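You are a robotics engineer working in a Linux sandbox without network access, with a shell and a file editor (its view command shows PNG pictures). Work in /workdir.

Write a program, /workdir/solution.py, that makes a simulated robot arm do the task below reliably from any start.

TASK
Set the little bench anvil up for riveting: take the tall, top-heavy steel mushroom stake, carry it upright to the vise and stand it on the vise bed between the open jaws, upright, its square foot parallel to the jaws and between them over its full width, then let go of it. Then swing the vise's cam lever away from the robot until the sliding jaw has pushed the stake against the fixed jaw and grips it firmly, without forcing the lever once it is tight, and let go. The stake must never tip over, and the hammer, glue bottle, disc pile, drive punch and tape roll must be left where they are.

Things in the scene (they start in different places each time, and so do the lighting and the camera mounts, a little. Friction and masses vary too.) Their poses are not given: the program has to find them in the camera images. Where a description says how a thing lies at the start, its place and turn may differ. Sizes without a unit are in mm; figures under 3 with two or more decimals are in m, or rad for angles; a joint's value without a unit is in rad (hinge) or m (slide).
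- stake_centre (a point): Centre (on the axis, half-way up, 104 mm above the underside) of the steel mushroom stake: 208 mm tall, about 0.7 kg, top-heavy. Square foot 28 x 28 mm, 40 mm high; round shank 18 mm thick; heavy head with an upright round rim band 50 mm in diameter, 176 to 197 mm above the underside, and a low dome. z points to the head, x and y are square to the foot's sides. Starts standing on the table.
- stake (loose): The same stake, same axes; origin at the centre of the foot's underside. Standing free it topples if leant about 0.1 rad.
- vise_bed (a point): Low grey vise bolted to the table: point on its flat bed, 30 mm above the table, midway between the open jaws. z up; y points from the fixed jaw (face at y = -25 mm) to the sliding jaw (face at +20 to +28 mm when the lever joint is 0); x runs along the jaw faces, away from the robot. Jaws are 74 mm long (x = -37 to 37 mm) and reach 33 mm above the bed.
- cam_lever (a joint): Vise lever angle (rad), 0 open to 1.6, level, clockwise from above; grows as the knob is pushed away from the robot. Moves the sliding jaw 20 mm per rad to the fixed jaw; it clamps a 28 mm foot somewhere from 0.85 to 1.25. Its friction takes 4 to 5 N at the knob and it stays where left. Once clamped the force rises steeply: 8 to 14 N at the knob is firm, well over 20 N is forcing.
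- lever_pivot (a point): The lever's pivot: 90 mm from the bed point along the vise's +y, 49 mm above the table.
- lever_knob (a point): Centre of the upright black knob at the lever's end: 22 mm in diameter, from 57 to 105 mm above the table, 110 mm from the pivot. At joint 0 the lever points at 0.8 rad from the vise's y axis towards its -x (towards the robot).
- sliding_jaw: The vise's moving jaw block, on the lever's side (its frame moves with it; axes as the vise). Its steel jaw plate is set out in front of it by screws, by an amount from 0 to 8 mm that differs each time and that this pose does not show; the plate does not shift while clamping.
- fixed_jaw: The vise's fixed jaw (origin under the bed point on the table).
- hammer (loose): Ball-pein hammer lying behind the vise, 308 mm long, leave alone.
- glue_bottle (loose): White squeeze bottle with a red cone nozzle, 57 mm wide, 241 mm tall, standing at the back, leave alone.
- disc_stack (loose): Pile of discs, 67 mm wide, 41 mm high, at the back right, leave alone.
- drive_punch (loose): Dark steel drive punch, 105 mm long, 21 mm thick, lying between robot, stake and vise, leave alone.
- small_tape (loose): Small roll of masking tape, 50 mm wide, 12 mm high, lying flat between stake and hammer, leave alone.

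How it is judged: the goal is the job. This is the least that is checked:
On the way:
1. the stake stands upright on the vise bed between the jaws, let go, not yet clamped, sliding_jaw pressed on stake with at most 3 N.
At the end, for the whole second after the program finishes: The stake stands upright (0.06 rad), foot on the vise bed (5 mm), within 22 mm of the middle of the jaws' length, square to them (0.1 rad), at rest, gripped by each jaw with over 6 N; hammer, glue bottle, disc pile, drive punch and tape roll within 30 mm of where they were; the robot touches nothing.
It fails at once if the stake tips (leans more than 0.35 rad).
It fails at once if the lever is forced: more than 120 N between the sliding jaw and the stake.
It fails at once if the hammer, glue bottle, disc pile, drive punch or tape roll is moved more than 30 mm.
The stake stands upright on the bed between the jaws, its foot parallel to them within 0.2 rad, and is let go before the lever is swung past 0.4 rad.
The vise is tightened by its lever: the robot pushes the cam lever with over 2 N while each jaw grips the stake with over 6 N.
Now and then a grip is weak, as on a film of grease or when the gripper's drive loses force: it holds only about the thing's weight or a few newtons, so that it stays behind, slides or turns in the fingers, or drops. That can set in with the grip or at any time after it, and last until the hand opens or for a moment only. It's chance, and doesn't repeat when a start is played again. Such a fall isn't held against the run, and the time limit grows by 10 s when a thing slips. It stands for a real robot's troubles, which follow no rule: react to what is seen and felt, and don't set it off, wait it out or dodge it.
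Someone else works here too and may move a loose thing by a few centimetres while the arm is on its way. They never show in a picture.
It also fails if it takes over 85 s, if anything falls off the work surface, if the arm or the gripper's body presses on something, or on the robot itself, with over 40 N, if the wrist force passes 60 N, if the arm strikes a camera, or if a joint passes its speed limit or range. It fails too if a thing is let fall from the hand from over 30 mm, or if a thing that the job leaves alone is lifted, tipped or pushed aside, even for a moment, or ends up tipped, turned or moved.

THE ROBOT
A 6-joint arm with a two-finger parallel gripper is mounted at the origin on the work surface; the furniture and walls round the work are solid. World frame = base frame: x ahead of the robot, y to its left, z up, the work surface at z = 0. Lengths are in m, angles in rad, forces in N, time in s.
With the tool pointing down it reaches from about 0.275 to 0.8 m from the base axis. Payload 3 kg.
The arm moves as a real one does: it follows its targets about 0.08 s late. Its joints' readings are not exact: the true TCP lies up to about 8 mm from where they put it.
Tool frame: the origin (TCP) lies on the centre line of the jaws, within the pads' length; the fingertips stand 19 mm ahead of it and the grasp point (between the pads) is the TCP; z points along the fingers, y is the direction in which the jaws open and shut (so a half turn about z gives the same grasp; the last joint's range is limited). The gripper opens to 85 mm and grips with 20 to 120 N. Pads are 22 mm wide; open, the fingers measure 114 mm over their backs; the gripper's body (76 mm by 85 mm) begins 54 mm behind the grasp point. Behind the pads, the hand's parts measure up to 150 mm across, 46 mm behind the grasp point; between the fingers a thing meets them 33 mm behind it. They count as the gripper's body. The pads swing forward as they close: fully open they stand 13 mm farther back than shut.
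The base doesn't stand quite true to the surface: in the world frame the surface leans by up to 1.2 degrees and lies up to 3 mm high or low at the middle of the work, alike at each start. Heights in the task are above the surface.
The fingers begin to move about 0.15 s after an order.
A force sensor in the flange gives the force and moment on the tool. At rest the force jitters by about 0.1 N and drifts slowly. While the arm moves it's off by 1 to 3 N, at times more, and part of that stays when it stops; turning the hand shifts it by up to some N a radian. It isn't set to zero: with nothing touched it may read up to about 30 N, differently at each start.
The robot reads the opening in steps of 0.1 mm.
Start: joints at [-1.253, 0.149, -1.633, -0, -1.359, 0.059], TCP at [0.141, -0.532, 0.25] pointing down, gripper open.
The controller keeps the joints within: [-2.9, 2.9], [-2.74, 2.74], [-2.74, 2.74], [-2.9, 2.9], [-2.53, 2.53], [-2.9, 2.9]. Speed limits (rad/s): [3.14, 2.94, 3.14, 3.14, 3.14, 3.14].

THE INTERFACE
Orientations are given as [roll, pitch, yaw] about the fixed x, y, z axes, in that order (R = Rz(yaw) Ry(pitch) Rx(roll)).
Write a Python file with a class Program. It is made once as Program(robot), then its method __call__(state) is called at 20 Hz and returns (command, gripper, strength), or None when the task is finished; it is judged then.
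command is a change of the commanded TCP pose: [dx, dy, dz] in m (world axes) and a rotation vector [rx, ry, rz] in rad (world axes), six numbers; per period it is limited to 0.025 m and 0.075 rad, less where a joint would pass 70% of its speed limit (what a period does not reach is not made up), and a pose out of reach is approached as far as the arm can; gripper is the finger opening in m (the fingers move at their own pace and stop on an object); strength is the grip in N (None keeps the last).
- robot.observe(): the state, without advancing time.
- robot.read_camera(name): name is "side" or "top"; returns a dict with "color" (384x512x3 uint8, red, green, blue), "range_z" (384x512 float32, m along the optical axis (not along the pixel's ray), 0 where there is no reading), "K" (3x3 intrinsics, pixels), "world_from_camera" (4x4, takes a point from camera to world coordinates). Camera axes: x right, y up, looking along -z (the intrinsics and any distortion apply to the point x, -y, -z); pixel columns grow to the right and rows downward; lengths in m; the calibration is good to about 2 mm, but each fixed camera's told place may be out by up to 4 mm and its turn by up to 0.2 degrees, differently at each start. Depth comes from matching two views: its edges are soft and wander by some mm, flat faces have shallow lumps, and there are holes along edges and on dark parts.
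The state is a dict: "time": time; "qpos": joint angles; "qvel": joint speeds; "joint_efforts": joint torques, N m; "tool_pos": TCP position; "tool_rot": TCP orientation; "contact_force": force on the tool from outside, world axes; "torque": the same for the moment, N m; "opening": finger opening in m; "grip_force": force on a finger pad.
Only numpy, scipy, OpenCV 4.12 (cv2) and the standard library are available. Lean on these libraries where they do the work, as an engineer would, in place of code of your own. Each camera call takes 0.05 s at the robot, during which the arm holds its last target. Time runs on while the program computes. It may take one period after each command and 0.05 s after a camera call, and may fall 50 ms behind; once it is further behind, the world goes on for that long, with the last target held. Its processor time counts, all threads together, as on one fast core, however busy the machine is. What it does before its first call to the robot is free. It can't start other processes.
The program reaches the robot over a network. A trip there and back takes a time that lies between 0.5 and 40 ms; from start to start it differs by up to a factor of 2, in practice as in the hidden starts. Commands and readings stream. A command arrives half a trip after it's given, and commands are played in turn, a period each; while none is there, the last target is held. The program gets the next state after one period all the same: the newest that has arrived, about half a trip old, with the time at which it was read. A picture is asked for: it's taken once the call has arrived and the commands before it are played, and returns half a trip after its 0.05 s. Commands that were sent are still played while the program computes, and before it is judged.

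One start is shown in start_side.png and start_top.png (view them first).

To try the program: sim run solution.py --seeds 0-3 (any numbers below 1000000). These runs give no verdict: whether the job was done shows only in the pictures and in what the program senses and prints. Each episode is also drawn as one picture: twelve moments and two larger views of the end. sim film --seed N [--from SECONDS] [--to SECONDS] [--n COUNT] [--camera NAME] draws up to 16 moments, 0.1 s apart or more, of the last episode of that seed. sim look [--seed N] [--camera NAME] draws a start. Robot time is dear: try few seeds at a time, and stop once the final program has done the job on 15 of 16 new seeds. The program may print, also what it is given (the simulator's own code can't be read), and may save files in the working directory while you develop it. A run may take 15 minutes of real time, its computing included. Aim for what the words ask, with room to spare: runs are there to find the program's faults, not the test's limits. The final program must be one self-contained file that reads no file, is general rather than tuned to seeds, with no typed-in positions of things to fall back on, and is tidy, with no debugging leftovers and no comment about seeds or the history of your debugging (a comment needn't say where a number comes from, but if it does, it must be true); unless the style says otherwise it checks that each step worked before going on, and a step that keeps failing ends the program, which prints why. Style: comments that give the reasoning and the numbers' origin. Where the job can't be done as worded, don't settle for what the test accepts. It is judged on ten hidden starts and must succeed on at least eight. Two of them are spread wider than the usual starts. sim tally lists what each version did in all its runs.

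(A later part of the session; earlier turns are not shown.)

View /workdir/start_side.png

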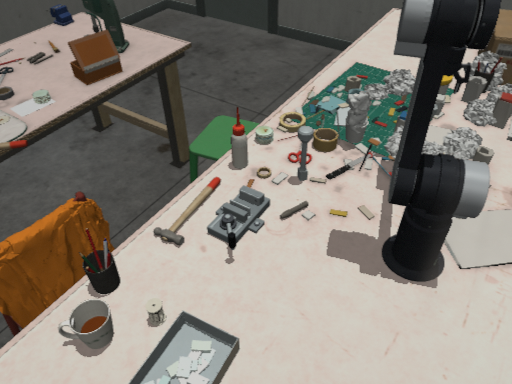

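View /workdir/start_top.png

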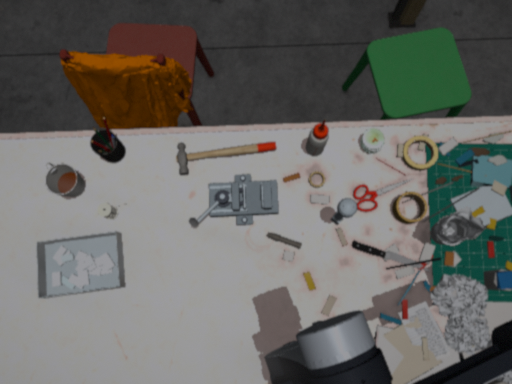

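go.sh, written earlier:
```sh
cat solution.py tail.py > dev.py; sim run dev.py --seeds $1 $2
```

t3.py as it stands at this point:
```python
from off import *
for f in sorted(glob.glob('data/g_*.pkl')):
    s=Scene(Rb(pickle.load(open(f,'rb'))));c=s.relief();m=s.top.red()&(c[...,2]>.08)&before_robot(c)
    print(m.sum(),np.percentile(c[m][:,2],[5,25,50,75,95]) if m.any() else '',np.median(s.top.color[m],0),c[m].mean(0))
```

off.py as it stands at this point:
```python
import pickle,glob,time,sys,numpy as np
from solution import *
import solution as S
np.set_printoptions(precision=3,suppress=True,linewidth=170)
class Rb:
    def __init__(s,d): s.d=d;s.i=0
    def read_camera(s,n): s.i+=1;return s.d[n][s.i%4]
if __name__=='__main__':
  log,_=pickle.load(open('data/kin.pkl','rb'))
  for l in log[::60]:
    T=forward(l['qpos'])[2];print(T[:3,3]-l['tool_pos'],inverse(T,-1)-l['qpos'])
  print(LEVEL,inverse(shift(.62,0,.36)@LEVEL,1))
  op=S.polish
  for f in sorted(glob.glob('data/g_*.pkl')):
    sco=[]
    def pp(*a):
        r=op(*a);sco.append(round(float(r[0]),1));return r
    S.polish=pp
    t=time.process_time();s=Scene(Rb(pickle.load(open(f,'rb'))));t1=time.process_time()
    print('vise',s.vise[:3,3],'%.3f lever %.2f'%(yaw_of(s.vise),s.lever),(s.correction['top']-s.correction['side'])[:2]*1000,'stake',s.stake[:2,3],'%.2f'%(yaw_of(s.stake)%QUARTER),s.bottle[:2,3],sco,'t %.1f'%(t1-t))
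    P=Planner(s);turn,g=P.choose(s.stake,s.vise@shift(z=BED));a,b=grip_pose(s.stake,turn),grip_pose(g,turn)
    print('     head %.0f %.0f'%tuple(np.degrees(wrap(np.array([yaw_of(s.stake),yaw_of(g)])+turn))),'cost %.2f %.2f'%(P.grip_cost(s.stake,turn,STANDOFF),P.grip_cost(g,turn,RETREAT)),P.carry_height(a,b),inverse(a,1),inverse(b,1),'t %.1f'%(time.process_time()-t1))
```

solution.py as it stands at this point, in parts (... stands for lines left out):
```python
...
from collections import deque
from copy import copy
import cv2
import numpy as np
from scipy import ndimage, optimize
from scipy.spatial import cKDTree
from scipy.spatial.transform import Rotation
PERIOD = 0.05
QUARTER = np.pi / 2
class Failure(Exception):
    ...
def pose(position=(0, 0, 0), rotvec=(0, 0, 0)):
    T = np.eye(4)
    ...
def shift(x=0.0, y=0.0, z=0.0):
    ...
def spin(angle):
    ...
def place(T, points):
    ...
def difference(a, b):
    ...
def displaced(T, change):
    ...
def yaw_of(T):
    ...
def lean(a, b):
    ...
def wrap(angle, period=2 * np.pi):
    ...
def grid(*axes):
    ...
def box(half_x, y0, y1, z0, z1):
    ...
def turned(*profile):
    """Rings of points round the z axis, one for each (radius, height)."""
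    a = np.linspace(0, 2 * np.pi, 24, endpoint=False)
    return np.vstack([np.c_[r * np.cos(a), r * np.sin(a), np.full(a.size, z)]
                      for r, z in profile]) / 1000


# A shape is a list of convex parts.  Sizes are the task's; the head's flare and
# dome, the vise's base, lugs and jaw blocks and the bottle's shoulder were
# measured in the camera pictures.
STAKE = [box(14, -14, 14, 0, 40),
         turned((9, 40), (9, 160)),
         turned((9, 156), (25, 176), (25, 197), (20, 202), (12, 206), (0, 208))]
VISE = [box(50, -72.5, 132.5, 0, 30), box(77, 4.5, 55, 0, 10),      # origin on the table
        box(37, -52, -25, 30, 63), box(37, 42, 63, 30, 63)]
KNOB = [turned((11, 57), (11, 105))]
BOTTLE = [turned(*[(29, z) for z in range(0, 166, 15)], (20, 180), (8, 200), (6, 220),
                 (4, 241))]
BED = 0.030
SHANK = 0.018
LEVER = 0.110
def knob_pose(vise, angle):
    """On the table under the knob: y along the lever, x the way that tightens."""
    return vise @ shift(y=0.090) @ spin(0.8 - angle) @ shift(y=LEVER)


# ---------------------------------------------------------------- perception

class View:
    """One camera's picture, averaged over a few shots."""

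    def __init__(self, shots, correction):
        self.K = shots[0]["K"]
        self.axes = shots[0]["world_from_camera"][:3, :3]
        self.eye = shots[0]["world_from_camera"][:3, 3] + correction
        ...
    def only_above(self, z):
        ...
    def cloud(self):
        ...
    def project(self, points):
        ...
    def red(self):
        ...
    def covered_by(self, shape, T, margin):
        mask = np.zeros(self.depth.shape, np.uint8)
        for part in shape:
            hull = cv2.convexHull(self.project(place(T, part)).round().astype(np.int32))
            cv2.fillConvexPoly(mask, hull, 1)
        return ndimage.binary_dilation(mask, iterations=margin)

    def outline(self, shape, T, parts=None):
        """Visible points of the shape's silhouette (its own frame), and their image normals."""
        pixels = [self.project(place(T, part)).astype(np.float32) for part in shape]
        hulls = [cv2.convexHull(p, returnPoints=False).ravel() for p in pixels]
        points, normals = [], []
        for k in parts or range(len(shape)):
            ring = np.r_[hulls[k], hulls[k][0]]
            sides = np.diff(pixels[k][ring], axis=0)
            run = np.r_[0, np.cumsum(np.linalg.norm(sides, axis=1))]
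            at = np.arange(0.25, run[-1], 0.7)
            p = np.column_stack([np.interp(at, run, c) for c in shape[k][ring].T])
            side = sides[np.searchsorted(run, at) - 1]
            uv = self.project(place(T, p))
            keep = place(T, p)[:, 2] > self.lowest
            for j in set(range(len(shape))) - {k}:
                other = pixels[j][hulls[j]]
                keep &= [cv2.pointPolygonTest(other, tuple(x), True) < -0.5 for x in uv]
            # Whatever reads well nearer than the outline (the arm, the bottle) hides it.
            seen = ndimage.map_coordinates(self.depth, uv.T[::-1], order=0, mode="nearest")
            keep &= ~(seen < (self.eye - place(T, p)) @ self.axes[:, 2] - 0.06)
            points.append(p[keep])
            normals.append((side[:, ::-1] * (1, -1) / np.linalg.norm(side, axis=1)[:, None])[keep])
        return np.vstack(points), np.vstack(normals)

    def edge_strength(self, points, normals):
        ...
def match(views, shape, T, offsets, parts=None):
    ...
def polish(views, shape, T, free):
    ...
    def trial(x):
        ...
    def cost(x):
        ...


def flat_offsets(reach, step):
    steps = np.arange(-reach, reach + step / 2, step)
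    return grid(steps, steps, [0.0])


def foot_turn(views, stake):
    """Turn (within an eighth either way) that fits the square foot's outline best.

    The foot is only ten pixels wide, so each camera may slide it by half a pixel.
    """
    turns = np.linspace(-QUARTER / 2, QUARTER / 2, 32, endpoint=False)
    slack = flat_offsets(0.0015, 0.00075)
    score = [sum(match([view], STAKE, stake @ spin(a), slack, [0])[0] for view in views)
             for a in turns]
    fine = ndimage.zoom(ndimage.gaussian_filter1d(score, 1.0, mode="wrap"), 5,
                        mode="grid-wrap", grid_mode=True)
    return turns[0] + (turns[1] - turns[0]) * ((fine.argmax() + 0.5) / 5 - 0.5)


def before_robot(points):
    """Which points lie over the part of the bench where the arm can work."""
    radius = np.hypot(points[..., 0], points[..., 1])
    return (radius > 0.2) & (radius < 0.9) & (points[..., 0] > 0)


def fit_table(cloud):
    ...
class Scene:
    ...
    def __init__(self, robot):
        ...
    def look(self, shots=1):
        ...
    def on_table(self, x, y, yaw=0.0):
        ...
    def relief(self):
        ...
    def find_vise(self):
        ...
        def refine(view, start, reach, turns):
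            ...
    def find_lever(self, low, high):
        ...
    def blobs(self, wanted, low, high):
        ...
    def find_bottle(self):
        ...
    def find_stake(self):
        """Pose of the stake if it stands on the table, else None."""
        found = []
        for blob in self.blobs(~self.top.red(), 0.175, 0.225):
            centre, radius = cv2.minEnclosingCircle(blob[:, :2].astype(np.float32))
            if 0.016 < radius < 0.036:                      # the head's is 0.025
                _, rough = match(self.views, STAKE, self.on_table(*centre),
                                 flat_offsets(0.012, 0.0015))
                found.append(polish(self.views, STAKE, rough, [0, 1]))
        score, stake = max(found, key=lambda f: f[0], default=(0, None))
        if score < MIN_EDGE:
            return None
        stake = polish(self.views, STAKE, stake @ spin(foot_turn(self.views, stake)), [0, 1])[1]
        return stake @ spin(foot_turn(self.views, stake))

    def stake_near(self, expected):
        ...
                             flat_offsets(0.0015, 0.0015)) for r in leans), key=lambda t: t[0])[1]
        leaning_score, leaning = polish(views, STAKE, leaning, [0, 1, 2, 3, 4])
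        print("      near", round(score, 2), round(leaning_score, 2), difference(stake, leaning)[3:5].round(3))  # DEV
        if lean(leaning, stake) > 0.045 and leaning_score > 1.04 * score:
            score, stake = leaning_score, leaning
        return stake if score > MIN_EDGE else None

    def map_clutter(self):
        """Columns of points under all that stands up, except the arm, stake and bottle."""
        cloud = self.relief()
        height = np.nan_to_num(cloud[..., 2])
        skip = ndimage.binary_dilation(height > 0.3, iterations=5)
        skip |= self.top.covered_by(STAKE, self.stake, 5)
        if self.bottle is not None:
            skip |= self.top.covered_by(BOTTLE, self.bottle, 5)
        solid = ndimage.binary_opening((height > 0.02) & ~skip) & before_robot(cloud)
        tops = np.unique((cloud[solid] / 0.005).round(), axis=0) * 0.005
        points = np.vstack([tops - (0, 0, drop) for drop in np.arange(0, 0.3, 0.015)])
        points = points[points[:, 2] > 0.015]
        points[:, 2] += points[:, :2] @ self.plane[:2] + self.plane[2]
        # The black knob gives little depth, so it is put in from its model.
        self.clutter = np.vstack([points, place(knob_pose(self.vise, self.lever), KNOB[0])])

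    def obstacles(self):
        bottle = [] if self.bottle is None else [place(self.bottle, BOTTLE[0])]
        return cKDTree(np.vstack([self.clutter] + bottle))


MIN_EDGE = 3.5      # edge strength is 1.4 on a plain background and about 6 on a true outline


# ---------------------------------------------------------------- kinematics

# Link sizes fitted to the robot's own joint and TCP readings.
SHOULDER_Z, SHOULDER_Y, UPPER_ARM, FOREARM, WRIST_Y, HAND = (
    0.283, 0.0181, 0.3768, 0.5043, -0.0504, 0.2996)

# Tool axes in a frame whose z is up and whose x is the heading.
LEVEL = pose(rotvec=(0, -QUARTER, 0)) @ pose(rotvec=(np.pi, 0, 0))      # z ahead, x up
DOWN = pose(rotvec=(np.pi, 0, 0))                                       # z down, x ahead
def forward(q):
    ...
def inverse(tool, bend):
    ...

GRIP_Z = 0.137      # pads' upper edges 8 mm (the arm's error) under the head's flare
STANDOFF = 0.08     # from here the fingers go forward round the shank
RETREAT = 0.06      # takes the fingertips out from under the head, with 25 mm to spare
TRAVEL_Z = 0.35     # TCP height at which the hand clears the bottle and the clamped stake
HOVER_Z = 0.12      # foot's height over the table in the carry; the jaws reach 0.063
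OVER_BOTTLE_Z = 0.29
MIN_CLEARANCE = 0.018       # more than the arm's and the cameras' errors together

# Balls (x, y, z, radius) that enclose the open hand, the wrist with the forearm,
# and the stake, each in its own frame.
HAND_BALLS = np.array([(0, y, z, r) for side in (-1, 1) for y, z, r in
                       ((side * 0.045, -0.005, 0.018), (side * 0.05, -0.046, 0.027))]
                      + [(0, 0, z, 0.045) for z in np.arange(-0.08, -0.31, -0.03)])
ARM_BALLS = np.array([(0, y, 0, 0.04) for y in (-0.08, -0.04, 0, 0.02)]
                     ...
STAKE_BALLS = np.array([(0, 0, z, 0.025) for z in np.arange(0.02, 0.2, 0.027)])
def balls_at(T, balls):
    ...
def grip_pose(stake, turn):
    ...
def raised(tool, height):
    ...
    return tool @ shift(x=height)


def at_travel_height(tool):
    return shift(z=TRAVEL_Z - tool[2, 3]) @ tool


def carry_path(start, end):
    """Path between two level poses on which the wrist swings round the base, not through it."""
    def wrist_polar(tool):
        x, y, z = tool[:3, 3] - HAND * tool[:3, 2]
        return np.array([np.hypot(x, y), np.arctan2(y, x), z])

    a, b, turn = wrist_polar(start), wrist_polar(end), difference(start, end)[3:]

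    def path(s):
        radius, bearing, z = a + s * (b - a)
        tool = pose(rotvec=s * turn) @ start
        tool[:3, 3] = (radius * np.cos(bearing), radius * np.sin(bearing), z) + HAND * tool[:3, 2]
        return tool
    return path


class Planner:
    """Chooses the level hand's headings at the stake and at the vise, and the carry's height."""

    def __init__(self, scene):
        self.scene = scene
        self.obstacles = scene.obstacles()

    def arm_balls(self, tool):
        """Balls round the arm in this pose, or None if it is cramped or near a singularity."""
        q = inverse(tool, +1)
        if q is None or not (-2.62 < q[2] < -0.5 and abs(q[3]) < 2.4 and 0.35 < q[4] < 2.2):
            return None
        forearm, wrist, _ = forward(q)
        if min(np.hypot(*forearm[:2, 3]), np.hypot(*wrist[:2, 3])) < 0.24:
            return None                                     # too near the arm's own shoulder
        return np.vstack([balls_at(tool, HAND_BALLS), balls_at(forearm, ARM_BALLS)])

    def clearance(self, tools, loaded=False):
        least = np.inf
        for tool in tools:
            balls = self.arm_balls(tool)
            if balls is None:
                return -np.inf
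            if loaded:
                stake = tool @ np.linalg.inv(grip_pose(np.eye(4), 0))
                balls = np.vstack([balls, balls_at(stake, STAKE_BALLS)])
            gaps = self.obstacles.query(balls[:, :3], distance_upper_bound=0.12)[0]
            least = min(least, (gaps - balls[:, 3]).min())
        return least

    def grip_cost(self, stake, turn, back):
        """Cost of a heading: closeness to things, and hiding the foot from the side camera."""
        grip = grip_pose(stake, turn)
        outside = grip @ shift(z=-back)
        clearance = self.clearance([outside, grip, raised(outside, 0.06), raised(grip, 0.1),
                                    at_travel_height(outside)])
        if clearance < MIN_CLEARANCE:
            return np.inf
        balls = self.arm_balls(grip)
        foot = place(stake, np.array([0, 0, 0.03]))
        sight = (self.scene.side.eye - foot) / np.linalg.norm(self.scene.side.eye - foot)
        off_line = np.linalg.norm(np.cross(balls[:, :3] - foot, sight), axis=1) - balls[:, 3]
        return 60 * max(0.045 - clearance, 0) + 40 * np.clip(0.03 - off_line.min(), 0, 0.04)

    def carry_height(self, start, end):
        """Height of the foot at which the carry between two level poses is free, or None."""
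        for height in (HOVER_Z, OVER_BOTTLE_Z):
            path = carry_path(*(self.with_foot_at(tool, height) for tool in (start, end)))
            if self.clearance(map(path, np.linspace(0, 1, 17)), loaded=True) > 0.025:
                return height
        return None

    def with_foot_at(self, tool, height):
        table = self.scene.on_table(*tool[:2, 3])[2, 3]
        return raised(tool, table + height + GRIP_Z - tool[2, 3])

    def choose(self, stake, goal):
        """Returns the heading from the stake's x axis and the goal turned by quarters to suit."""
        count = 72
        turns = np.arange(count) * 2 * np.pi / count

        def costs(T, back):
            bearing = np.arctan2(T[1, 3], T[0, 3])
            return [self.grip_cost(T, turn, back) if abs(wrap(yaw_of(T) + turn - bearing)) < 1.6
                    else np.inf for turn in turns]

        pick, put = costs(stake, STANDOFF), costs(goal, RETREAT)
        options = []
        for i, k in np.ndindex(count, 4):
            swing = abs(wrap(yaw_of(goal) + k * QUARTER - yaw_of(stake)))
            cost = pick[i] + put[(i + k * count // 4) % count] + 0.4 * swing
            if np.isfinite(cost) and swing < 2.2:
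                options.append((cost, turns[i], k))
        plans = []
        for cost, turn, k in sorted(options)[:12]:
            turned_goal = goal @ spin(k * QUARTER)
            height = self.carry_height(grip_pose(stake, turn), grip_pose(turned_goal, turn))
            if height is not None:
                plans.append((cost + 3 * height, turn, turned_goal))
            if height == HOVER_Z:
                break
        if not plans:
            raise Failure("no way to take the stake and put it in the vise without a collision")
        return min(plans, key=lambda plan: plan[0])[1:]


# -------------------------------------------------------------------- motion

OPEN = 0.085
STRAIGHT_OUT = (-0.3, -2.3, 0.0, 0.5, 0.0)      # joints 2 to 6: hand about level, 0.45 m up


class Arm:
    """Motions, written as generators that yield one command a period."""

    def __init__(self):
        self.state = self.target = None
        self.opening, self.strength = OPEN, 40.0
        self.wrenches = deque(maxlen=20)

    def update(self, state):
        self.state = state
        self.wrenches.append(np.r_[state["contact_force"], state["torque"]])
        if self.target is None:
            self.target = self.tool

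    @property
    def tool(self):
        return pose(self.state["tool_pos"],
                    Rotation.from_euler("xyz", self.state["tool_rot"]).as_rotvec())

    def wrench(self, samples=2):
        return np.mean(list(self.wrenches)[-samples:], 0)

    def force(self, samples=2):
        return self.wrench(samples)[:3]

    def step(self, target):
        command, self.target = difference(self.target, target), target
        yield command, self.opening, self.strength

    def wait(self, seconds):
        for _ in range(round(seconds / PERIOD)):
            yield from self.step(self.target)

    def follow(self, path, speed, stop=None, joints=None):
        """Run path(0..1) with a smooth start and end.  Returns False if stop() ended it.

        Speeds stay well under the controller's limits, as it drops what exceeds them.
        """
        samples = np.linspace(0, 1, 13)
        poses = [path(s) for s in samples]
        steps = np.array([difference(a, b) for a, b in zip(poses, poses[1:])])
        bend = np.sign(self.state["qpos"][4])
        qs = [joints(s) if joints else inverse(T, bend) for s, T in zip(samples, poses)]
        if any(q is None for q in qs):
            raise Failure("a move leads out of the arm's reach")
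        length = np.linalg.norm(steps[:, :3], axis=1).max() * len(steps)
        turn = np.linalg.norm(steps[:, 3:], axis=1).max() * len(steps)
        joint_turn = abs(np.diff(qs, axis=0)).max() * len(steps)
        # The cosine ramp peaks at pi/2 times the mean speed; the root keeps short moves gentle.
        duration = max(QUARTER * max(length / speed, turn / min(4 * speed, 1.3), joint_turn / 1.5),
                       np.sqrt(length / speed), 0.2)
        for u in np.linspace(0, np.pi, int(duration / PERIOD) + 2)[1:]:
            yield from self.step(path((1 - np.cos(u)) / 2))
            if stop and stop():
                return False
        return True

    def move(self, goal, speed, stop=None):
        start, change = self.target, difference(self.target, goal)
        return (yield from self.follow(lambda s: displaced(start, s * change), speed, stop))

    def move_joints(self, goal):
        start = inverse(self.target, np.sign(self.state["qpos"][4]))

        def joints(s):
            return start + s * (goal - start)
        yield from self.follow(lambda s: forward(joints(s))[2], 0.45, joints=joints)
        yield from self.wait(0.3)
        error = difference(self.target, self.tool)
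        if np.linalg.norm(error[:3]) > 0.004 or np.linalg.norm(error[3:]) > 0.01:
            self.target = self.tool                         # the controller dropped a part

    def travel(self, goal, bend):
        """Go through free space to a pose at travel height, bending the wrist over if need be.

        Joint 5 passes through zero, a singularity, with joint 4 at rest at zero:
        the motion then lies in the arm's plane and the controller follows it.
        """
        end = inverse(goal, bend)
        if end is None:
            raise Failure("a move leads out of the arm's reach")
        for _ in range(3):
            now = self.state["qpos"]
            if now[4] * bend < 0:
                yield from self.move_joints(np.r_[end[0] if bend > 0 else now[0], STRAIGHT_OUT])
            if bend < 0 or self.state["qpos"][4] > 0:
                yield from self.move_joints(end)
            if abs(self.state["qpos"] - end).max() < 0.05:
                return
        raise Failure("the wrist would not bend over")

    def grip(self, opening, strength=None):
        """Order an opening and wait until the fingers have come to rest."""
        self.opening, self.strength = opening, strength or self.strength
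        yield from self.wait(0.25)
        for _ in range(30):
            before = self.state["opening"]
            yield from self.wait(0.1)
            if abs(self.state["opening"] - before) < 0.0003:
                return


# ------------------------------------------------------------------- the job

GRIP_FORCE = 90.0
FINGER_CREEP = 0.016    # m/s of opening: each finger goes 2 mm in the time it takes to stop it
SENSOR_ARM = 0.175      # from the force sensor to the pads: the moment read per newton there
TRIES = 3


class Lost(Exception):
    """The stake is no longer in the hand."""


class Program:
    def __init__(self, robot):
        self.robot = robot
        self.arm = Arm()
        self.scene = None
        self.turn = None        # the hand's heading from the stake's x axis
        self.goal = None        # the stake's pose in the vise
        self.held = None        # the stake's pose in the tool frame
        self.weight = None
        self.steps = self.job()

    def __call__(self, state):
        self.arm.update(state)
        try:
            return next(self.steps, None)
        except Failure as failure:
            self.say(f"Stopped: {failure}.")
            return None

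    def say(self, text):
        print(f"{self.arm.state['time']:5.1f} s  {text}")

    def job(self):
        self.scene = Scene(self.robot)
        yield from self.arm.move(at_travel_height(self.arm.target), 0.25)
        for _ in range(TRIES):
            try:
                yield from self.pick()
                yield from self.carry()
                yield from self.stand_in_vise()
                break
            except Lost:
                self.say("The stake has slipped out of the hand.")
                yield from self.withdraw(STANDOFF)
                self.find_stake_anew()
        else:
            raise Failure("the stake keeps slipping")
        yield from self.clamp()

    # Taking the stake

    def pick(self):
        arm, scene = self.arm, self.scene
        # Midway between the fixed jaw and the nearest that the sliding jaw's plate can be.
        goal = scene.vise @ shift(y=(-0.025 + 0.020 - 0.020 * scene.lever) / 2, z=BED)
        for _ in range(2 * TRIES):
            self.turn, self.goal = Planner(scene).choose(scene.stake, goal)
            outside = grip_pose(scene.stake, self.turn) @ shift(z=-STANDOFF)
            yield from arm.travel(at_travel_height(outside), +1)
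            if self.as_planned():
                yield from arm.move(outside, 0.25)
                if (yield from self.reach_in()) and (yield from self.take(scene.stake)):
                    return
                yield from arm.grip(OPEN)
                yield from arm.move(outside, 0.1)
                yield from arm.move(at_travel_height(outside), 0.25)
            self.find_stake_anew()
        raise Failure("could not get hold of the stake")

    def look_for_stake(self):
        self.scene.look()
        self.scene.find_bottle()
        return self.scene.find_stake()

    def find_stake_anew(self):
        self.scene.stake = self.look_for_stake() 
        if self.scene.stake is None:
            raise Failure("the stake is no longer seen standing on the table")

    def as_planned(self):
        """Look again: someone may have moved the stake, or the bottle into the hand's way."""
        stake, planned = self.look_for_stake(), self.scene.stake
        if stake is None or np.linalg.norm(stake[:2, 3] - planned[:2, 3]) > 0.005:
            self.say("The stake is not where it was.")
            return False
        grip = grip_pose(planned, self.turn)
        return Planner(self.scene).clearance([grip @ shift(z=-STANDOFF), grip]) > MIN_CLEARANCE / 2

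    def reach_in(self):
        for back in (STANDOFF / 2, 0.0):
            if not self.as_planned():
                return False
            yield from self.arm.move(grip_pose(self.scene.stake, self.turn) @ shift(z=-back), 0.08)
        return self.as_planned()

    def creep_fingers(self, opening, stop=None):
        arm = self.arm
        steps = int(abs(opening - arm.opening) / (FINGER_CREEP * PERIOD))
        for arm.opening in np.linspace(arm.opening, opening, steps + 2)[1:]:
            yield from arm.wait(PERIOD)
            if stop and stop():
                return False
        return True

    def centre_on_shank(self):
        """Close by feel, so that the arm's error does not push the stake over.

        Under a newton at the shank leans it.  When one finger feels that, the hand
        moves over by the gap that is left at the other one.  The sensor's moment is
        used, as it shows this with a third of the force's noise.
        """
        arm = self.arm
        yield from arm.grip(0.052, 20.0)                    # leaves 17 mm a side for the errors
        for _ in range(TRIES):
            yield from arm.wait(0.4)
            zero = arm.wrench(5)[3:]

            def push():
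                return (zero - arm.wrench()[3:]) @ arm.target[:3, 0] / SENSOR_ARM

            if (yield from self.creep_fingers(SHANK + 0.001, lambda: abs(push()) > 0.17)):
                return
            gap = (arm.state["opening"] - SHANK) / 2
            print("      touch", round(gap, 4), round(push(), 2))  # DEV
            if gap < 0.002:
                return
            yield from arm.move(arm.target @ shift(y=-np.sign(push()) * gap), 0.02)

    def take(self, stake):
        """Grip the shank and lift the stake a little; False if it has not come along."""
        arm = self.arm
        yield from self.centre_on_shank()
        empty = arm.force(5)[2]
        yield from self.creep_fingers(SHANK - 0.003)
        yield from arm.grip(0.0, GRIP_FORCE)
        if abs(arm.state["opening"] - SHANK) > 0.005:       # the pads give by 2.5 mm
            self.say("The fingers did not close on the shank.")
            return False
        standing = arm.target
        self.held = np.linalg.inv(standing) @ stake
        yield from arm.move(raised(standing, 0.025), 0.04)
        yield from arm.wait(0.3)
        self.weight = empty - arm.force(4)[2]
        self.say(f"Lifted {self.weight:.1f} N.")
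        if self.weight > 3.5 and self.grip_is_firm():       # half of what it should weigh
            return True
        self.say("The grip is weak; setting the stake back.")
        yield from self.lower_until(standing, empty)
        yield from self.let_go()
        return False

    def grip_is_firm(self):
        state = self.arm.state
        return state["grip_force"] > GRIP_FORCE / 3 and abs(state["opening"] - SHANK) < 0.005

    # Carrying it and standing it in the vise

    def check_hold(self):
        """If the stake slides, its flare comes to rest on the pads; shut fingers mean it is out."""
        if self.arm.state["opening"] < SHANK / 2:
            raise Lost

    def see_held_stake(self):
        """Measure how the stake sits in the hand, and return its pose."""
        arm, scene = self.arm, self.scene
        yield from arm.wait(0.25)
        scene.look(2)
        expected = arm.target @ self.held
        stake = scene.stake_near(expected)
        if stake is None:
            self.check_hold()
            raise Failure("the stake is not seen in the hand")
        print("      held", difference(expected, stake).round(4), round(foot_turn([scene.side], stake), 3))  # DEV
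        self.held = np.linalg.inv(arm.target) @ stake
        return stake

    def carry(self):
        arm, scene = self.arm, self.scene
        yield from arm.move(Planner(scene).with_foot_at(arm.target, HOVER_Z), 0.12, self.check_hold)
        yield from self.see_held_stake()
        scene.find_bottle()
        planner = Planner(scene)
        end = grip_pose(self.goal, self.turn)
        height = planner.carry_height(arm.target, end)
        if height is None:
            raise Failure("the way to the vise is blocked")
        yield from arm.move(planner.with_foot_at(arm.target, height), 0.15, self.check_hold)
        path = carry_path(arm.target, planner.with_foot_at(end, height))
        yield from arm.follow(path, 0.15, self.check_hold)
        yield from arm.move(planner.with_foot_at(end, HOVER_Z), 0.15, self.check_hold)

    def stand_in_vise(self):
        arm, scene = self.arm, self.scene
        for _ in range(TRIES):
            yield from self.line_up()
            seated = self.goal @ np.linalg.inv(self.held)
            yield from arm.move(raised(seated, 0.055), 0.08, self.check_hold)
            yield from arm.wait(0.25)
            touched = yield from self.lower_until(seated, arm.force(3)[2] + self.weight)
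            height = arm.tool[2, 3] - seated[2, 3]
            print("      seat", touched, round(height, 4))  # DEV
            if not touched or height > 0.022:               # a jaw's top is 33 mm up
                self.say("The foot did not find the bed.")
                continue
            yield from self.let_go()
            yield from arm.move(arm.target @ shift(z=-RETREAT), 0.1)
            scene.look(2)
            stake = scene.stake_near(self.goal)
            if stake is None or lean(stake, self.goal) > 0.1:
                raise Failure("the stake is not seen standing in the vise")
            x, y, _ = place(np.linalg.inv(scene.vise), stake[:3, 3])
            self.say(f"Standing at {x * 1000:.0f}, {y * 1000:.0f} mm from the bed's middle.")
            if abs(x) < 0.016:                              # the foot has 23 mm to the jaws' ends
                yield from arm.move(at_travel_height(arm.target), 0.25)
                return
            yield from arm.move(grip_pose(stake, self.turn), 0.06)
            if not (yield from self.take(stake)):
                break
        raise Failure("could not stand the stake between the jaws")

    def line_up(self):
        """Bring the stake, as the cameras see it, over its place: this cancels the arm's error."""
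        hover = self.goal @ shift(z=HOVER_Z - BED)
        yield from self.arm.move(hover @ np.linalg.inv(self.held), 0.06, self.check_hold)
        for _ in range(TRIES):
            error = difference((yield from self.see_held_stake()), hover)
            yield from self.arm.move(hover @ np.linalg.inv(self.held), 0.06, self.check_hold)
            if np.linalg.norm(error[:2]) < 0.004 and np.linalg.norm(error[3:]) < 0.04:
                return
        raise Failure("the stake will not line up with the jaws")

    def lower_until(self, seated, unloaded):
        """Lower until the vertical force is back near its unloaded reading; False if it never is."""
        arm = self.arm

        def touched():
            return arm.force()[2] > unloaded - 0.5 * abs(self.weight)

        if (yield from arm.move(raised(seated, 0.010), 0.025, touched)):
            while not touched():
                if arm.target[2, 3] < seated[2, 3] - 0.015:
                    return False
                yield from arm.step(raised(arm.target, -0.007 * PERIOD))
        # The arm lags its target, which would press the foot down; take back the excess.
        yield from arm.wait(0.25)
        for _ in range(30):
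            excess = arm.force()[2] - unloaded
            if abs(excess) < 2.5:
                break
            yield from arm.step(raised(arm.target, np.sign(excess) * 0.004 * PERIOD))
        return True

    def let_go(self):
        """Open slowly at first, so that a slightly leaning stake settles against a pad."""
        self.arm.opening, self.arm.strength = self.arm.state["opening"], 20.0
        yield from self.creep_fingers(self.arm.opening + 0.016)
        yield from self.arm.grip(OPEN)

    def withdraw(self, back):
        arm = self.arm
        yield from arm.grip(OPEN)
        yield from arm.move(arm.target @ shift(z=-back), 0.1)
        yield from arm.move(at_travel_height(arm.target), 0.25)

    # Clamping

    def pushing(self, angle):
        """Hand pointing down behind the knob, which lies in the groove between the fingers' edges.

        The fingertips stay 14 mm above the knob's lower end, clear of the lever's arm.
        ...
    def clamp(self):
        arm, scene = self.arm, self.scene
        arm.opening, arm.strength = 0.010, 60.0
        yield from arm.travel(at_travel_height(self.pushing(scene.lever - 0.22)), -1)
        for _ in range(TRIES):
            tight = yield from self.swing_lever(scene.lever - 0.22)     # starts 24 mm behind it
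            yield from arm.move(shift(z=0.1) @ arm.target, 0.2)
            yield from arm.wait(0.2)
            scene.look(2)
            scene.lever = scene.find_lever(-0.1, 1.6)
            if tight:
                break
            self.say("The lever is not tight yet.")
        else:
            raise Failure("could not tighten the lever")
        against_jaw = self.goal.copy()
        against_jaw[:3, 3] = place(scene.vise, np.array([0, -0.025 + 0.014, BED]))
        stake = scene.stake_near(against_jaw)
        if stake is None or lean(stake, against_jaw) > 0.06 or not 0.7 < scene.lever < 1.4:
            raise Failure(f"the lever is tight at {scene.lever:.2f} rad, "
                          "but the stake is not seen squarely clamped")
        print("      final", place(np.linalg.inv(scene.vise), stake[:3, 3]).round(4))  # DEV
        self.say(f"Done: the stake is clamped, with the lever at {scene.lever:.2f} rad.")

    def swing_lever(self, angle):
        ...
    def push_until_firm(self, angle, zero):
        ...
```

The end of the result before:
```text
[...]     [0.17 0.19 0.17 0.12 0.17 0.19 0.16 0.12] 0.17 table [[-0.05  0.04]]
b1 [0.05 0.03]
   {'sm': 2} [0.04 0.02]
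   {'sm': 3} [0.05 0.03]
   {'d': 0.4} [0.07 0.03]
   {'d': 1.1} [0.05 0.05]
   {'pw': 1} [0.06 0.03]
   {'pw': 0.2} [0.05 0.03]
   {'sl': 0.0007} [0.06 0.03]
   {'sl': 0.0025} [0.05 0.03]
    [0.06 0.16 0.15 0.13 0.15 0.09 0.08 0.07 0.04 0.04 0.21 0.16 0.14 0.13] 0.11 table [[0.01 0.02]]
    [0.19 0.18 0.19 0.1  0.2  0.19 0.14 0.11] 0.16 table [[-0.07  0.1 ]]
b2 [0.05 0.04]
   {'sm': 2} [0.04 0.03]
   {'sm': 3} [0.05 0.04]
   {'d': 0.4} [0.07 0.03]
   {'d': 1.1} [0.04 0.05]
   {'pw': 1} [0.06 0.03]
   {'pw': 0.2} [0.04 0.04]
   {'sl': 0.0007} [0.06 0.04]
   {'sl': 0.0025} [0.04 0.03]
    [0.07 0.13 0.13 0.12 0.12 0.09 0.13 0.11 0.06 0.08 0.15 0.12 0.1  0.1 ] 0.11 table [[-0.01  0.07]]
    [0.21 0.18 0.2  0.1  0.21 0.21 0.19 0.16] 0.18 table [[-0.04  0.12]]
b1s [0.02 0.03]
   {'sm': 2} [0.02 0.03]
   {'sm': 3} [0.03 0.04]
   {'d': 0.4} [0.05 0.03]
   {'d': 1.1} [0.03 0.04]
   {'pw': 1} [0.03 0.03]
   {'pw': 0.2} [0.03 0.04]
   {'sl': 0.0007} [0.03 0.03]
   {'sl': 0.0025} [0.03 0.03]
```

```bash
cd /workdir; python3 - <<'E'
s=open('solution.py').read()
def rep(a,b,new):
    global s
    i=s.index(a);j=s.index(b,i);s=s[:i]+new+s[j:]
def sub(a,b):
    global s
    assert a in s,a
    s=s.replace(a,b)
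rep("# A shape is a list","VISE = [",'''# A shape is a list of convex parts.  Sizes are the task's; the stake's bevel, collar,
# flare and dome, the vise's base, lugs and jaw blocks and the bottle's shoulder were
# measured in the camera pictures, where the stake looks 0.4 mm slimmer all round.
STAKE = [np.vstack([box(13.6, -12.6, 12.6, 1, 38), box(12.6, -13.6, 13.6, 1, 38),
                    box(12.6, -12.6, 12.6, 0, 39)]),
         turned((13, 39), (8.6, 50)),
         turned((8.6, 40), (8.6, 160)),
         turned((8.6, 156), (24.6, 176), (24.6, 197), (20, 202), (12, 206), (0, 207.6))]
''')
rep("def foot_turn(","def before_robot",'''FOOT_TURNS = np.linspace(-QUARTER / 2, QUARTER / 2, 32, endpoint=False)


def foot_fit(view, stake):
    """How well the square foot's outline fits at each of FOOT_TURNS; zeros if it is hidden.

    The foot is only ten pixels wide, so it may slide by half a pixel to find its fit.
    """
    if view.shown(STAKE[0], stake) < 0.7:
        return np.zeros(len(FOOT_TURNS))
    slack = flat_offsets(0.0015, 0.00075)
    fit = np.array([match([view], STAKE, stake @ spin(a), slack, [0])[0] for a in FOOT_TURNS])
    return ndimage.gaussian_filter1d(fit / fit.mean() - 1, 1.5, mode="wrap")


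def best_turn(fit):
    if not fit.any():
        return 0.0
    k = fit.argmax()
    a, b, c = fit.take([k - 1, k, k + 1], mode="wrap")      # the top of a parabola through these
    return FOOT_TURNS[k] + (FOOT_TURNS[1] - FOOT_TURNS[0]) * (a - c) / (2 * (a - 2 * b + c))


''')
sub('''            # Whatever reads well nearer than the outline (the arm, the bottle) hides it.
            seen = ndimage.map_coordinates(self.depth, uv.T[::-1], order=0, mode="nearest")
            keep &= ~(seen < (self.eye - place(T, p)) @ self.axes[:, 2] - 0.06)
''','''            keep &= ~self.hidden(place(T, p))
''')
sub('''    def outline(self''','''    def hidden(self, points):
        """Which points lie behind something, such as the arm, that reads well nearer."""
        seen = ndimage.map_coordinates(self.depth, self.project(points).T[::-1], order=0,
                                       mode="nearest")
        return seen < (self.eye - points) @ self.axes[:, 2] - 0.06

    def shown(self, part, T):
        """Share of a part's outline that nothing hides."""
        return 1 - self.hidden(place(T, part)).mean()

    def outline(self''')
rep("        stake = polish(self.views, STAKE, stake @ spin(foot_turn","    def map_clutter",'''        # Shadows touch the foot here, so this turn may be 0.2 rad out; it is measured again in hand.
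        turn = best_turn(0.5 * foot_fit(self.top, stake) + foot_fit(self.side, stake))
        return polish(self.views, STAKE, stake @ spin(turn), [0, 1])[1]

    def stake_in_hand(self, expected):
        """Pose of the held stake, which may have slid down; None if it is not there.

        A lean towards the side camera is seen only to about 0.03 rad, so a lean is
        believed only if it is larger and fits the outline clearly better.
        """
        views = [self.top.only_above(expected[2, 3] + 0.165), self.side]    # the hand hides the rest
        steps = np.arange(-0.012, 0.013, 0.003)
        offsets = grid(steps, steps, np.arange(-0.024, 0.013, 0.003))
        score, stake = polish(views, STAKE, match(views, STAKE, expected, offsets)[1], [0, 1, 2])
        if self.side.shown(STAKE[0], stake) > 0.7:
            leans = grid(*[np.arange(-0.16, 0.161, 0.04)] * 2, [0.0])
            tries = [match(views, STAKE, stake @ shift(z=0.18) @ pose(rotvec=r) @ shift(z=-0.18),
                           flat_offsets(0.0015, 0.0015)) for r in leans]
            better, leaning = polish(views, STAKE, max(tries, key=lambda t: t[0])[1], [0, 1, 2, 3, 4])
            print("      near", round(score, 2), round(better, 2), difference(stake, leaning)[3:5].round(3))  # DEV
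            if lean(leaning, stake) > 0.045 and better > 1.04 * score:
                score, stake = better, leaning
        return stake if score > MIN_EDGE else None

    def stake_in_vise(self, expected):
        """Pose of the stake if it stands upright on the bed, else None.  The jaws hide its foot."""
        views = [view.only_above(expected[2, 3] + 0.06) for view in self.views]
        rough = match(views, STAKE, expected, flat_offsets(0.024, 0.0015))[1]
        score, stake = polish(views, STAKE, rough, [0, 1])
        print("      invise", round(score, 2))  # DEV
        return stake if score > MIN_EDGE else None

''')
sub('''MIN_EDGE = 3.5      # edge strength is 1.4 on a plain background and about 6 on a true outline


''','')
sub('''class View:''','''MIN_EDGE = 3.5      # edge strength is 1.4 on a plain background and about 6 on a true outline


class View:''')
rep("def carry_path(","# -------------------------------------------------------------------- motion",'''def carry_path(start, end, pull):
    """Path between two level poses on which the wrist swings round the base, not through it.

    Half-way the wrist is drawn in towards the base by `pull`.
    """
    def wrist_polar(tool):
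        x, y, z = tool[:3, 3] - HAND * tool[:3, 2]
        return np.array([np.hypot(x, y), np.arctan2(y, x), z])

    a, b, turn = wrist_polar(start), wrist_polar(end), difference(start, end)[3:]

    def path(s):
        radius, bearing, z = a + s * (b - a) - (pull * np.sin(np.pi * s), 0, 0)
        tool = pose(rotvec=s * turn) @ start
        tool[:3, 3] = (radius * np.cos(bearing), radius * np.sin(bearing), z) + HAND * tool[:3, 2]
        return tool
    return path


class Planner:
    """Chooses the level hand's headings at the stake and at the vise, and the way between."""

    def __init__(self, scene):
        self.scene = scene
        self.obstacles = scene.obstacles()

    def arm_balls(self, tool):
        """Balls round the arm in this pose, or None if it is cramped or near a singularity."""
        q = inverse(tool, +1)
        if q is None or not (-2.62 < q[2] < -0.5 and abs(q[3]) < 2.4 and 0.35 < q[4] < 2.2):
            return None
        forearm, wrist, _ = forward(q)
        if min(np.hypot(*forearm[:2, 3]), np.hypot(*wrist[:2, 3])) < 0.24:
            return None                                     # too near the arm's own shoulder
        return np.vstack([balls_at(tool, HAND_BALLS), balls_at(forearm, ARM_BALLS)])

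    def clearance(self, tools, loaded=False):
        least = np.inf
        for tool in tools:
            balls = self.arm_balls(tool)
            if balls is None:
                return -np.inf
            if loaded:
                stake = tool @ np.linalg.inv(grip_pose(np.eye(4), 0))
                balls = np.vstack([balls, balls_at(stake, STAKE_BALLS)])
            gaps = self.obstacles.query(balls[:, :3], distance_upper_bound=0.12)[0]
            least = min(least, (gaps - balls[:, 3]).min())
        return least

    def grip_cost(self, stake, turn, back):
        """Cost of a heading: closeness to things, and hiding the foot from the side camera."""
        grip = grip_pose(stake, turn)
        if grip[:2, 2] @ grip[:2, 3] < 0:                   # pointing back at the robot
            return np.inf
        outside = grip @ shift(z=-back)
        clearance = self.clearance([outside, grip, raised(outside, 0.06), raised(grip, 0.1),
                                    at_travel_height(outside)])
        if clearance < MIN_CLEARANCE:
            return np.inf
        balls = self.arm_balls(grip)
        foot = place(stake, np.array([0, 0, 0.03]))
        sight = (self.scene.side.eye - foot) / np.linalg.norm(self.scene.side.eye - foot)
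        off_line = np.linalg.norm(np.cross(balls[:, :3] - foot, sight), axis=1) - balls[:, 3]
        return 60 * max(0.045 - clearance, 0) + 40 * np.clip(0.03 - off_line.min(), 0, 0.04)

    def with_foot_at(self, tool, height):
        table = self.scene.on_table(*tool[:2, 3])[2, 3]
        return raised(tool, table + height + GRIP_Z - tool[2, 3])

    def carry(self, start, end):
        """Cost and path of a free carry between two level poses: low if possible."""
        for cost, height in ((0.0, HOVER_Z), (0.5, OVER_BOTTLE_Z)):
            for pull in (0.0, 0.04, 0.08, -0.03):
                path = carry_path(*(self.with_foot_at(T, height) for T in (start, end)), pull)
                if self.clearance(map(path, np.linspace(0, 1, 17)), loaded=True) > 0.025:
                    return cost, path
        return np.inf, None

    def heading(self, stake, goal):
        """Heading of the hand from the stake's x axis that suits both taking and placing."""
        turns = np.linspace(0, 2 * np.pi, 72, endpoint=False)
        pick = [self.grip_cost(stake, turn, STANDOFF) for turn in turns]
        put = np.array([self.grip_cost(goal, turn, RETREAT) for turn in turns])
        # The foot's turn may prove 10 degrees out, so the headings next to it count too.
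        put += 0.5 * ndimage.maximum_filter1d(np.minimum(put, 4.0), 5, mode="wrap")
        options = []
        for i, k in np.ndindex(len(turns), 4):
            end = goal @ spin(k * QUARTER)
            swing = abs(wrap(yaw_of(end) - yaw_of(stake)))
            cost = pick[i] + put[(i + k * len(turns) // 4) % len(turns)] + 0.4 * swing
            if np.isfinite(cost) and swing < MAX_SWING:
                options.append((cost, turns[i], end))
        least, best = np.inf, None
        for cost, turn, end in sorted(options, key=lambda option: option[0])[:12]:
            if cost < least:
                cost += self.carry(grip_pose(stake, turn), grip_pose(end, turn))[0]
                if cost < least:
                    least, best = cost, turn
        if best is None:
            raise Failure("no way to take the stake and put it in the vise without a collision")
        return best

    def route(self, stake, turn, goal):
        """For the held stake: the goal turned by the best number of quarters, and the path there."""
        least, best = np.inf, None
        for end in (goal @ spin(k * QUARTER) for k in range(4)):
            swing = abs(wrap(yaw_of(end) - yaw_of(stake)))
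            cost = self.grip_cost(end, turn, RETREAT) + 0.4 * swing
            if cost < least and swing < MAX_SWING + 0.3:
                extra, path = self.carry(grip_pose(stake, turn), grip_pose(end, turn))
                if cost + extra < least:
                    least, best = cost + extra, (end, path)
        if best is None:
            raise Failure("the way to the vise is blocked")
        return best


''')
sub("MIN_CLEARANCE = ","MAX_SWING = 2.2     # the most that the hand turns in the carry\nMIN_CLEARANCE = ")
sub("        self.weight = None\n","        self.foot = None        # the fits of its foot's turn so far, added up\n        self.weight = None\n")
sub("        self.scene = Scene(self.robot)\n",'''        self.scene = scene = Scene(self.robot)
        # Midway between the fixed jaw and the nearest that the sliding jaw's plate can be.
        self.goal = scene.vise @ shift(y=(-0.025 + 0.020 - 0.020 * scene.lever) / 2, z=BED)
''')
rep("    def pick(self):","    def look_for_stake",'''    def pick(self):
        arm, scene = self.arm, self.scene
        for _ in range(2 * TRIES):
            self.turn = Planner(scene).heading(scene.stake, self.goal)
            grip = grip_pose(scene.stake, self.turn)
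            outside = grip @ shift(z=-STANDOFF)
            yield from arm.travel(at_travel_height(outside), +1)
            if self.as_planned():
                yield from arm.move(outside, 0.25)
                if (yield from self.reach_in(grip)) and (yield from self.take(scene.stake)):
                    return
                yield from self.withdraw(arm.target @ shift(z=-self.depth_in(outside)))
            self.find_stake_anew()
        raise Failure("could not get hold of the stake")

'''.replace("arm.target @ shift(z=-self.depth_in(outside))","outside"))
sub("self.look_for_stake() \n","self.look_for_stake()\n")
sub('''    def reach_in(self):''','''    def reach_in(self, grip):''')
sub("self.arm.move(grip_pose(self.scene.stake, self.turn) @ shift(z=-back), 0.08)","self.arm.move(grip @ shift(z=-back), 0.08)")
rep("    def take(self","    def grip_is_firm",'''    def take(self, stake):
        """Grip the shank and lift the stake a little, opening and trying again if the grip is weak."""
        arm = self.arm
        for _ in range(TRIES):
            yield from self.centre_on_shank()
            standing, empty = arm.target, arm.force(5)[2]
            yield from self.creep_fingers(SHANK - 0.003)
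            yield from arm.grip(0.0, GRIP_FORCE)
            if abs(arm.state["opening"] - SHANK) > 0.005:   # the pads give by 2.5 mm
                self.say("The fingers did not close on the shank.")
                yield from self.let_go(OPEN)
                return False
            if self.grip_is_firm():
                yield from arm.move(raised(standing, 0.025), 0.04)
                yield from arm.wait(0.3)
                self.weight = empty - arm.force(4)[2]
                if self.weight > WEIGHT / 2 and self.grip_is_firm():
                    self.say(f"Lifted {self.weight:.1f} N.")
                    self.held = np.linalg.inv(standing) @ stake
                    self.foot = np.zeros(len(FOOT_TURNS))
                    return True
                yield from self.lower_until(standing, empty)
            self.say("The grip is weak; taking hold again.")
            yield from self.let_go(HALF_OPEN)
            yield from arm.move(standing, 0.04)
        return False

''')
sub('''        state = self.arm.state
        return state["grip_force"] > GRIP_FORCE / 3 and abs(state["opening"] - SHANK) < 0.005''','''        return self.arm.state["grip_force"] > GRIP_FORCE / 2''')
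sub("yield from arm.grip(0.052, 20.0)                    # leaves 17 mm a side for the errors","yield from arm.grip(HALF_OPEN, 20.0)")
sub("TRIES = 3\n","HALF_OPEN = 0.052       # leaves 17 mm on each side of the shank for the errors\nWEIGHT = 7.0\nTRIES = 3\n")
rep("        stake = scene.stake_near(expected)","    def stand_in_vise",'''        stake = scene.stake_in_hand(expected)
        self.check_hold()
        if stake is None:
            raise Failure("the stake is not seen in the hand")
        # Earlier views count less, as it may have turned in the fingers since.
        fit = foot_fit(scene.side, stake)
        self.foot = 0.7 * self.foot + fit
        turn = best_turn(self.foot)
        print("      held", difference(expected, stake)[:3].round(4), round(best_turn(fit), 3), round(turn, 3), round(np.ptp(fit), 2), round(arm.state["grip_force"]))  # DEV
        self.foot = np.interp(FOOT_TURNS + turn, FOOT_TURNS, self.foot, period=QUARTER)
        self.turn -= turn
        self.held = np.linalg.inv(arm.target) @ stake @ spin(turn)
        return arm.target @ self.held

    def carry(self):
        arm, scene = self.arm, self.scene
        # Two heights give the foot two backgrounds, and the way is planned on its turn.
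        for height in (HOVER_Z / 2, HOVER_Z):
            lifted = Planner(scene).with_foot_at(arm.target, height)
            yield from arm.move(lifted, 0.12, self.check_hold)
            yield from self.see_held_stake()
        scene.find_bottle()
        stake = arm.target @ np.linalg.inv(grip_pose(np.eye(4), self.turn))
        self.goal, path = Planner(scene).route(stake, self.turn, self.goal)
        yield from arm.move(path(0), 0.15, self.check_hold)
        yield from arm.follow(path, 0.15, self.check_hold)

''')
rep("            yield from self.let_go()\n            yield from arm.move(arm.target @ shift(z=-RETREAT)","            x, y, _ =",'''            yield from self.let_go(OPEN)
            yield from arm.move(arm.target @ shift(z=-RETREAT), 0.1)
            yield from arm.wait(0.15)
            scene.look(2)
            stake = scene.stake_in_vise(self.goal)
            if stake is None:
                raise Failure("the stake is not seen standing in the vise")
''')
sub("if abs(x) < 0.016:                              # the foot has 23 mm to the jaws' ends","# The foot's middle has 23 mm to either side along the jaws, and 14 mm at most across.\n            if abs(x) < 0.016 and abs(y) < 0.018:")
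sub("yield from self.arm.move(hover @ np.linalg.inv(self.held), 0.06, self.check_hold)\n        for","yield from self.arm.move(hover @ np.linalg.inv(self.held), 0.15, self.check_hold)\n        for")
sub("np.linalg.norm(error[3:]) < 0.04","np.linalg.norm(error[3:]) < 0.05")
sub("unloaded - 0.5 * abs(self.weight)","unloaded - WEIGHT / 2")
sub("-0.007 * PERIOD","-0.006 * PERIOD")
rep("        # The arm lags its target, which","    # Clamping",'''        yield from arm.wait(0.25)                           # the arm's lag seats the foot fully
        return True

    def let_go(self, opening):
        """Open slowly at first, so that a slightly leaning stake settles against a pad."""
        self.arm.opening, self.arm.strength = self.arm.state["opening"], 20.0
        yield from self.creep_fingers(self.arm.opening + 0.016)
        yield from self.arm.grip(opening)

    def withdraw(self, outside):
        yield from self.arm.grip(OPEN)
        yield from self.arm.move(outside, 0.1)
        yield from self.arm.move(at_travel_height(outside), 0.25)

''')
sub("self.withdraw(STANDOFF)","self.withdraw(self.arm.target @ shift(z=-RETREAT))")
rep("        against_jaw = self.goal.copy()","            raise Failure(f\"the lever is tight",'''        stake = scene.stake_in_vise(self.goal)
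        if stake is None or not 0.7 < scene.lever < 1.4:
''')
open('solution.py','w').write(s)
E
cat > mc.py <<'E'
from off import *
import copy
fs=sorted(glob.glob('data/g_*.pkl'))
for f in fs:
    s=Scene(Rb(pickle.load(open(f,'rb'))));t1=time.process_time()
    P=Planner(s);g=s.vise@shift(z=BED);turn=P.heading(s.stake,g);g,path=P.route(s.stake,turn,g)
    print(s.vise[:2,3],s.stake[:2,3],'%.2f'%(yaw_of(s.stake)%QUARTER),s.bottle[:2,3],'head %.0f %.0f'%tuple(np.degrees(wrap(np.array([yaw_of(s.stake),yaw_of(g)])+turn))),'cost %.2f %.2f'%(P.grip_cost(s.stake,turn,STANDOFF),P.grip_cost(g,turn,RETREAT)),path(.5)[:3,3],'t %.1f'%(time.process_time()-t1))
E
OMP_NUM_THREADS=1 python3 mc.py; sh go.sh 4-7
```

```text
[0.533 0.185] [ 0.584 -0.092] 0.81 [ 0.675 -0.078] head 31 58 cost 0.06 0.00 [0.574 0.056 0.255] t 0.2
[0.417 0.156] [ 0.545 -0.124] 1.00 [ 0.659 -0.112] head 27 76 cost 0.00 0.00 [0.503 0.038 0.255] t 0.1
[0.552 0.138] [ 0.547 -0.066] 0.97 [ 0.683 -0.08 ] head 26 63 cost 0.00 0.00 [0.56  0.043 0.258] t 0.2
[0.538 0.043] [ 0.609 -0.159] 0.68 [ 0.644 -0.056] head 14 50 cost 0.84 0.00 [ 0.518 -0.003  0.258] t 0.2
[0.459 0.181] [ 0.414 -0.087] 1.44 [ 0.689 -0.085] head 43 -47 cost 0.04 1.60 [ 0.631 -0.007  0.251] t 0.2
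[0.546 0.183] [ 0.548 -0.139] 1.13 [0.537 0.012] head 30 -49 cost 0.00 1.60 [ 0.764 -0.027  0.429] t 0.3
[0.477 0.192] [ 0.537 -0.121] 1.21 [ 0.682 -0.009] head -36 71 cost 1.09 0.00 [0.587 0.086 0.26 ] t 0.2
[0.488 0.064] [ 0.565 -0.059] 0.48 [ 0.681 -0.124] head 27 81 cost 0.00 0.00 [0.541 0.03  0.26 ] t 0.1
[0.598 0.009] [ 0.44  -0.115] 0.75 [ 0.654 -0.122] head 33 -18 cost 0.00 0.53 [ 0.573 -0.054  0.257] t 0.2
[0.558 0.204] [ 0.589 -0.272] 1.32 [ 0.638 -0.132] head -25 -0 cost 0.27 1.14 [ 0.628 -0.017  0.428] t 0.3
[0.458 0.207] [ 0.596 -0.169] 0.88 [ 0.675 -0.101] head 21 70 cost 0.00 0.00 [0.559 0.044 0.254] t 0.2
[0.441 0.072] [ 0.56  -0.167] 1.37 [ 0.642 -0.107] head 14 99 cost 0.03 0.00 [0.506 0.031 0.256] t 0.2
seed 4: ran (59.95 s, 2.45 s of it while the program computed)
  peaks (forces smoothed over 0.04 s; joint_speed as a share of its limit): {'wrist_N': 14.94, 'joint_speed': 0.47}
  printed:
    data/r_25103522/
          touch 0.0037 -0.19
     15.7 s  Lifted 7.3 N.
          near 6.16 6.16 [ 0.001 -0.002]
          held [ 0.002  -0.0016  0.0001] 0.254 0.254 0.09 88
          near 5.55 5.59 [ 0.004 -0.01 ]
          held [ 0.0005  0.0001 -0.002 ] -0.463 -0.447 0.18 88
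          near 6.81 6.82 [0.005 0.004]
          held [-0.0015  0.0056  0.0037] 0.378 0.312 0.22 88
          near 6.42 6.43 [0.007 0.004]
          held [-0.0013 -0.0036 -0.0004] 0.136 0.039 0.2 88
          seat True 0.0005
          invise 6.86
     36.6 s  Standing at 0, -3 mm from the bed's middle.
     57.4 s  Pushed the knob with 12.8 N.
          invise 7.37
          final [ 0.0014 -0.012   0.03  ]
     58.4 s  Done: the stake is clamped, with the lever at 1.02 rad.
seed 5: ran (60.02 s, 1.72 s of it while the program computed)
  peaks (forces smoothed over 0.04 s; joint_speed as a share of its limit): {'wrist_N': 11.05, 'joint_speed': 0.47}
  printed:
    data/r_25103411/
     16.5 s  Lifted 6.6 N.
          near 7.66 7.74 [0.008 0.014]
          held [-0.0002 -0.0009  0.0049] -0.008 -0.008 0.24 88
          near 7.57 7.72 [0.121 0.067]
          held [ 0.0003  0.0005 -0.    ] 0.027 0.015 0.23 88
          held [ 0.0022 -0.002  -0.0044] 0.0 -0.001 0.0 88
          seat True 0.0031
          invise 8.24
     39.3 s  Standing at -2, -8 mm from the bed's middle.
     57.5 s  Pushed the knob with 9.8 N.
          invise 8.32
          final [-0.0018 -0.0141  0.03  ]
     58.5 s  Done: the stake is clamped, with the lever at 0.83 rad.
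seed 6: ran (30.44 s, 2.71 s of it while the program computed)
  peaks (forces smoothed over 0.04 s; joint_speed as a share of its limit): {'wrist_N': 7.09, 'joint_speed': 0.38}
  printed:
    data/r_25103429/
     16.6 s  Lifted 6.1 N.
          near 6.63 6.63 [0.002 0.002]
          held [-0.0029  0.0034  0.0031] -0.196 -0.196 0.17 87
          near 6.16 6.19 [0.005 0.012]
          held [-0.0012  0.0011  0.0009] 0.12 0.061 0.23 87
          near 6.77 6.77 [0.001 0.002]
          held [-0.0009  0.0089 -0.0024] 0.063 0.033 0.34 87
          near 6.68 6.69 [0.005 0.005]
          held [ 0.0054 -0.0055 -0.0051] 0.072 0.037 0.35 88
          near 6.71 6.72 [ 0.001 -0.002]
          held [-0.0056  0.0058  0.0061] 0.067 0.026 0.34 87
     29.1 s  Stopped: the stake will not line up with the jaws.
seed 7: ran (55.42 s, 2.02 s of it while the program computed)
  peaks (forces smoothed over 0.04 s; joint_speed as a share of its limit): {'wrist_N': 12.36, 'joint_speed': 0.47}
  printed:
    data/r_25103518/
     15.3 s  Lifted 6.9 N.
          near 7.39 7.41 [-0.005  0.003]
          held [-0.0008  0.0026  0.0018] 0.123 0.123 0.22 79
          near 6.82 6.82 [0.002 0.   ]
          held [-0.0008  0.0009 -0.0002] -0.132 -0.097 0.21 79
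          near 7.65 7.65 [0.003 0.002]
          held [0.0029 0.0016 0.0002] 0.021 0.01 0.3 79
          seat True 0.0014
          invise 7.43
     30.7 s  Standing at 3, -6 mm from the bed's middle.
     52.9 s  Pushed the knob with 11.8 N.
          invise 7.9
          final [ 0.0033 -0.0132  0.03  ]
     53.9 s  Done: the stake is clamped, with the lever at 1.04 rad.
seed 4 drawn, picture: /workdir/pics/film_21_4.png
seed 5 drawn, picture: /workdir/pics/film_21_5.png
seed 6 drawn, picture: /workdir/pics/film_21_6.png
seed 7 drawn, picture: /workdir/pics/film_21_7.png
4 run
```

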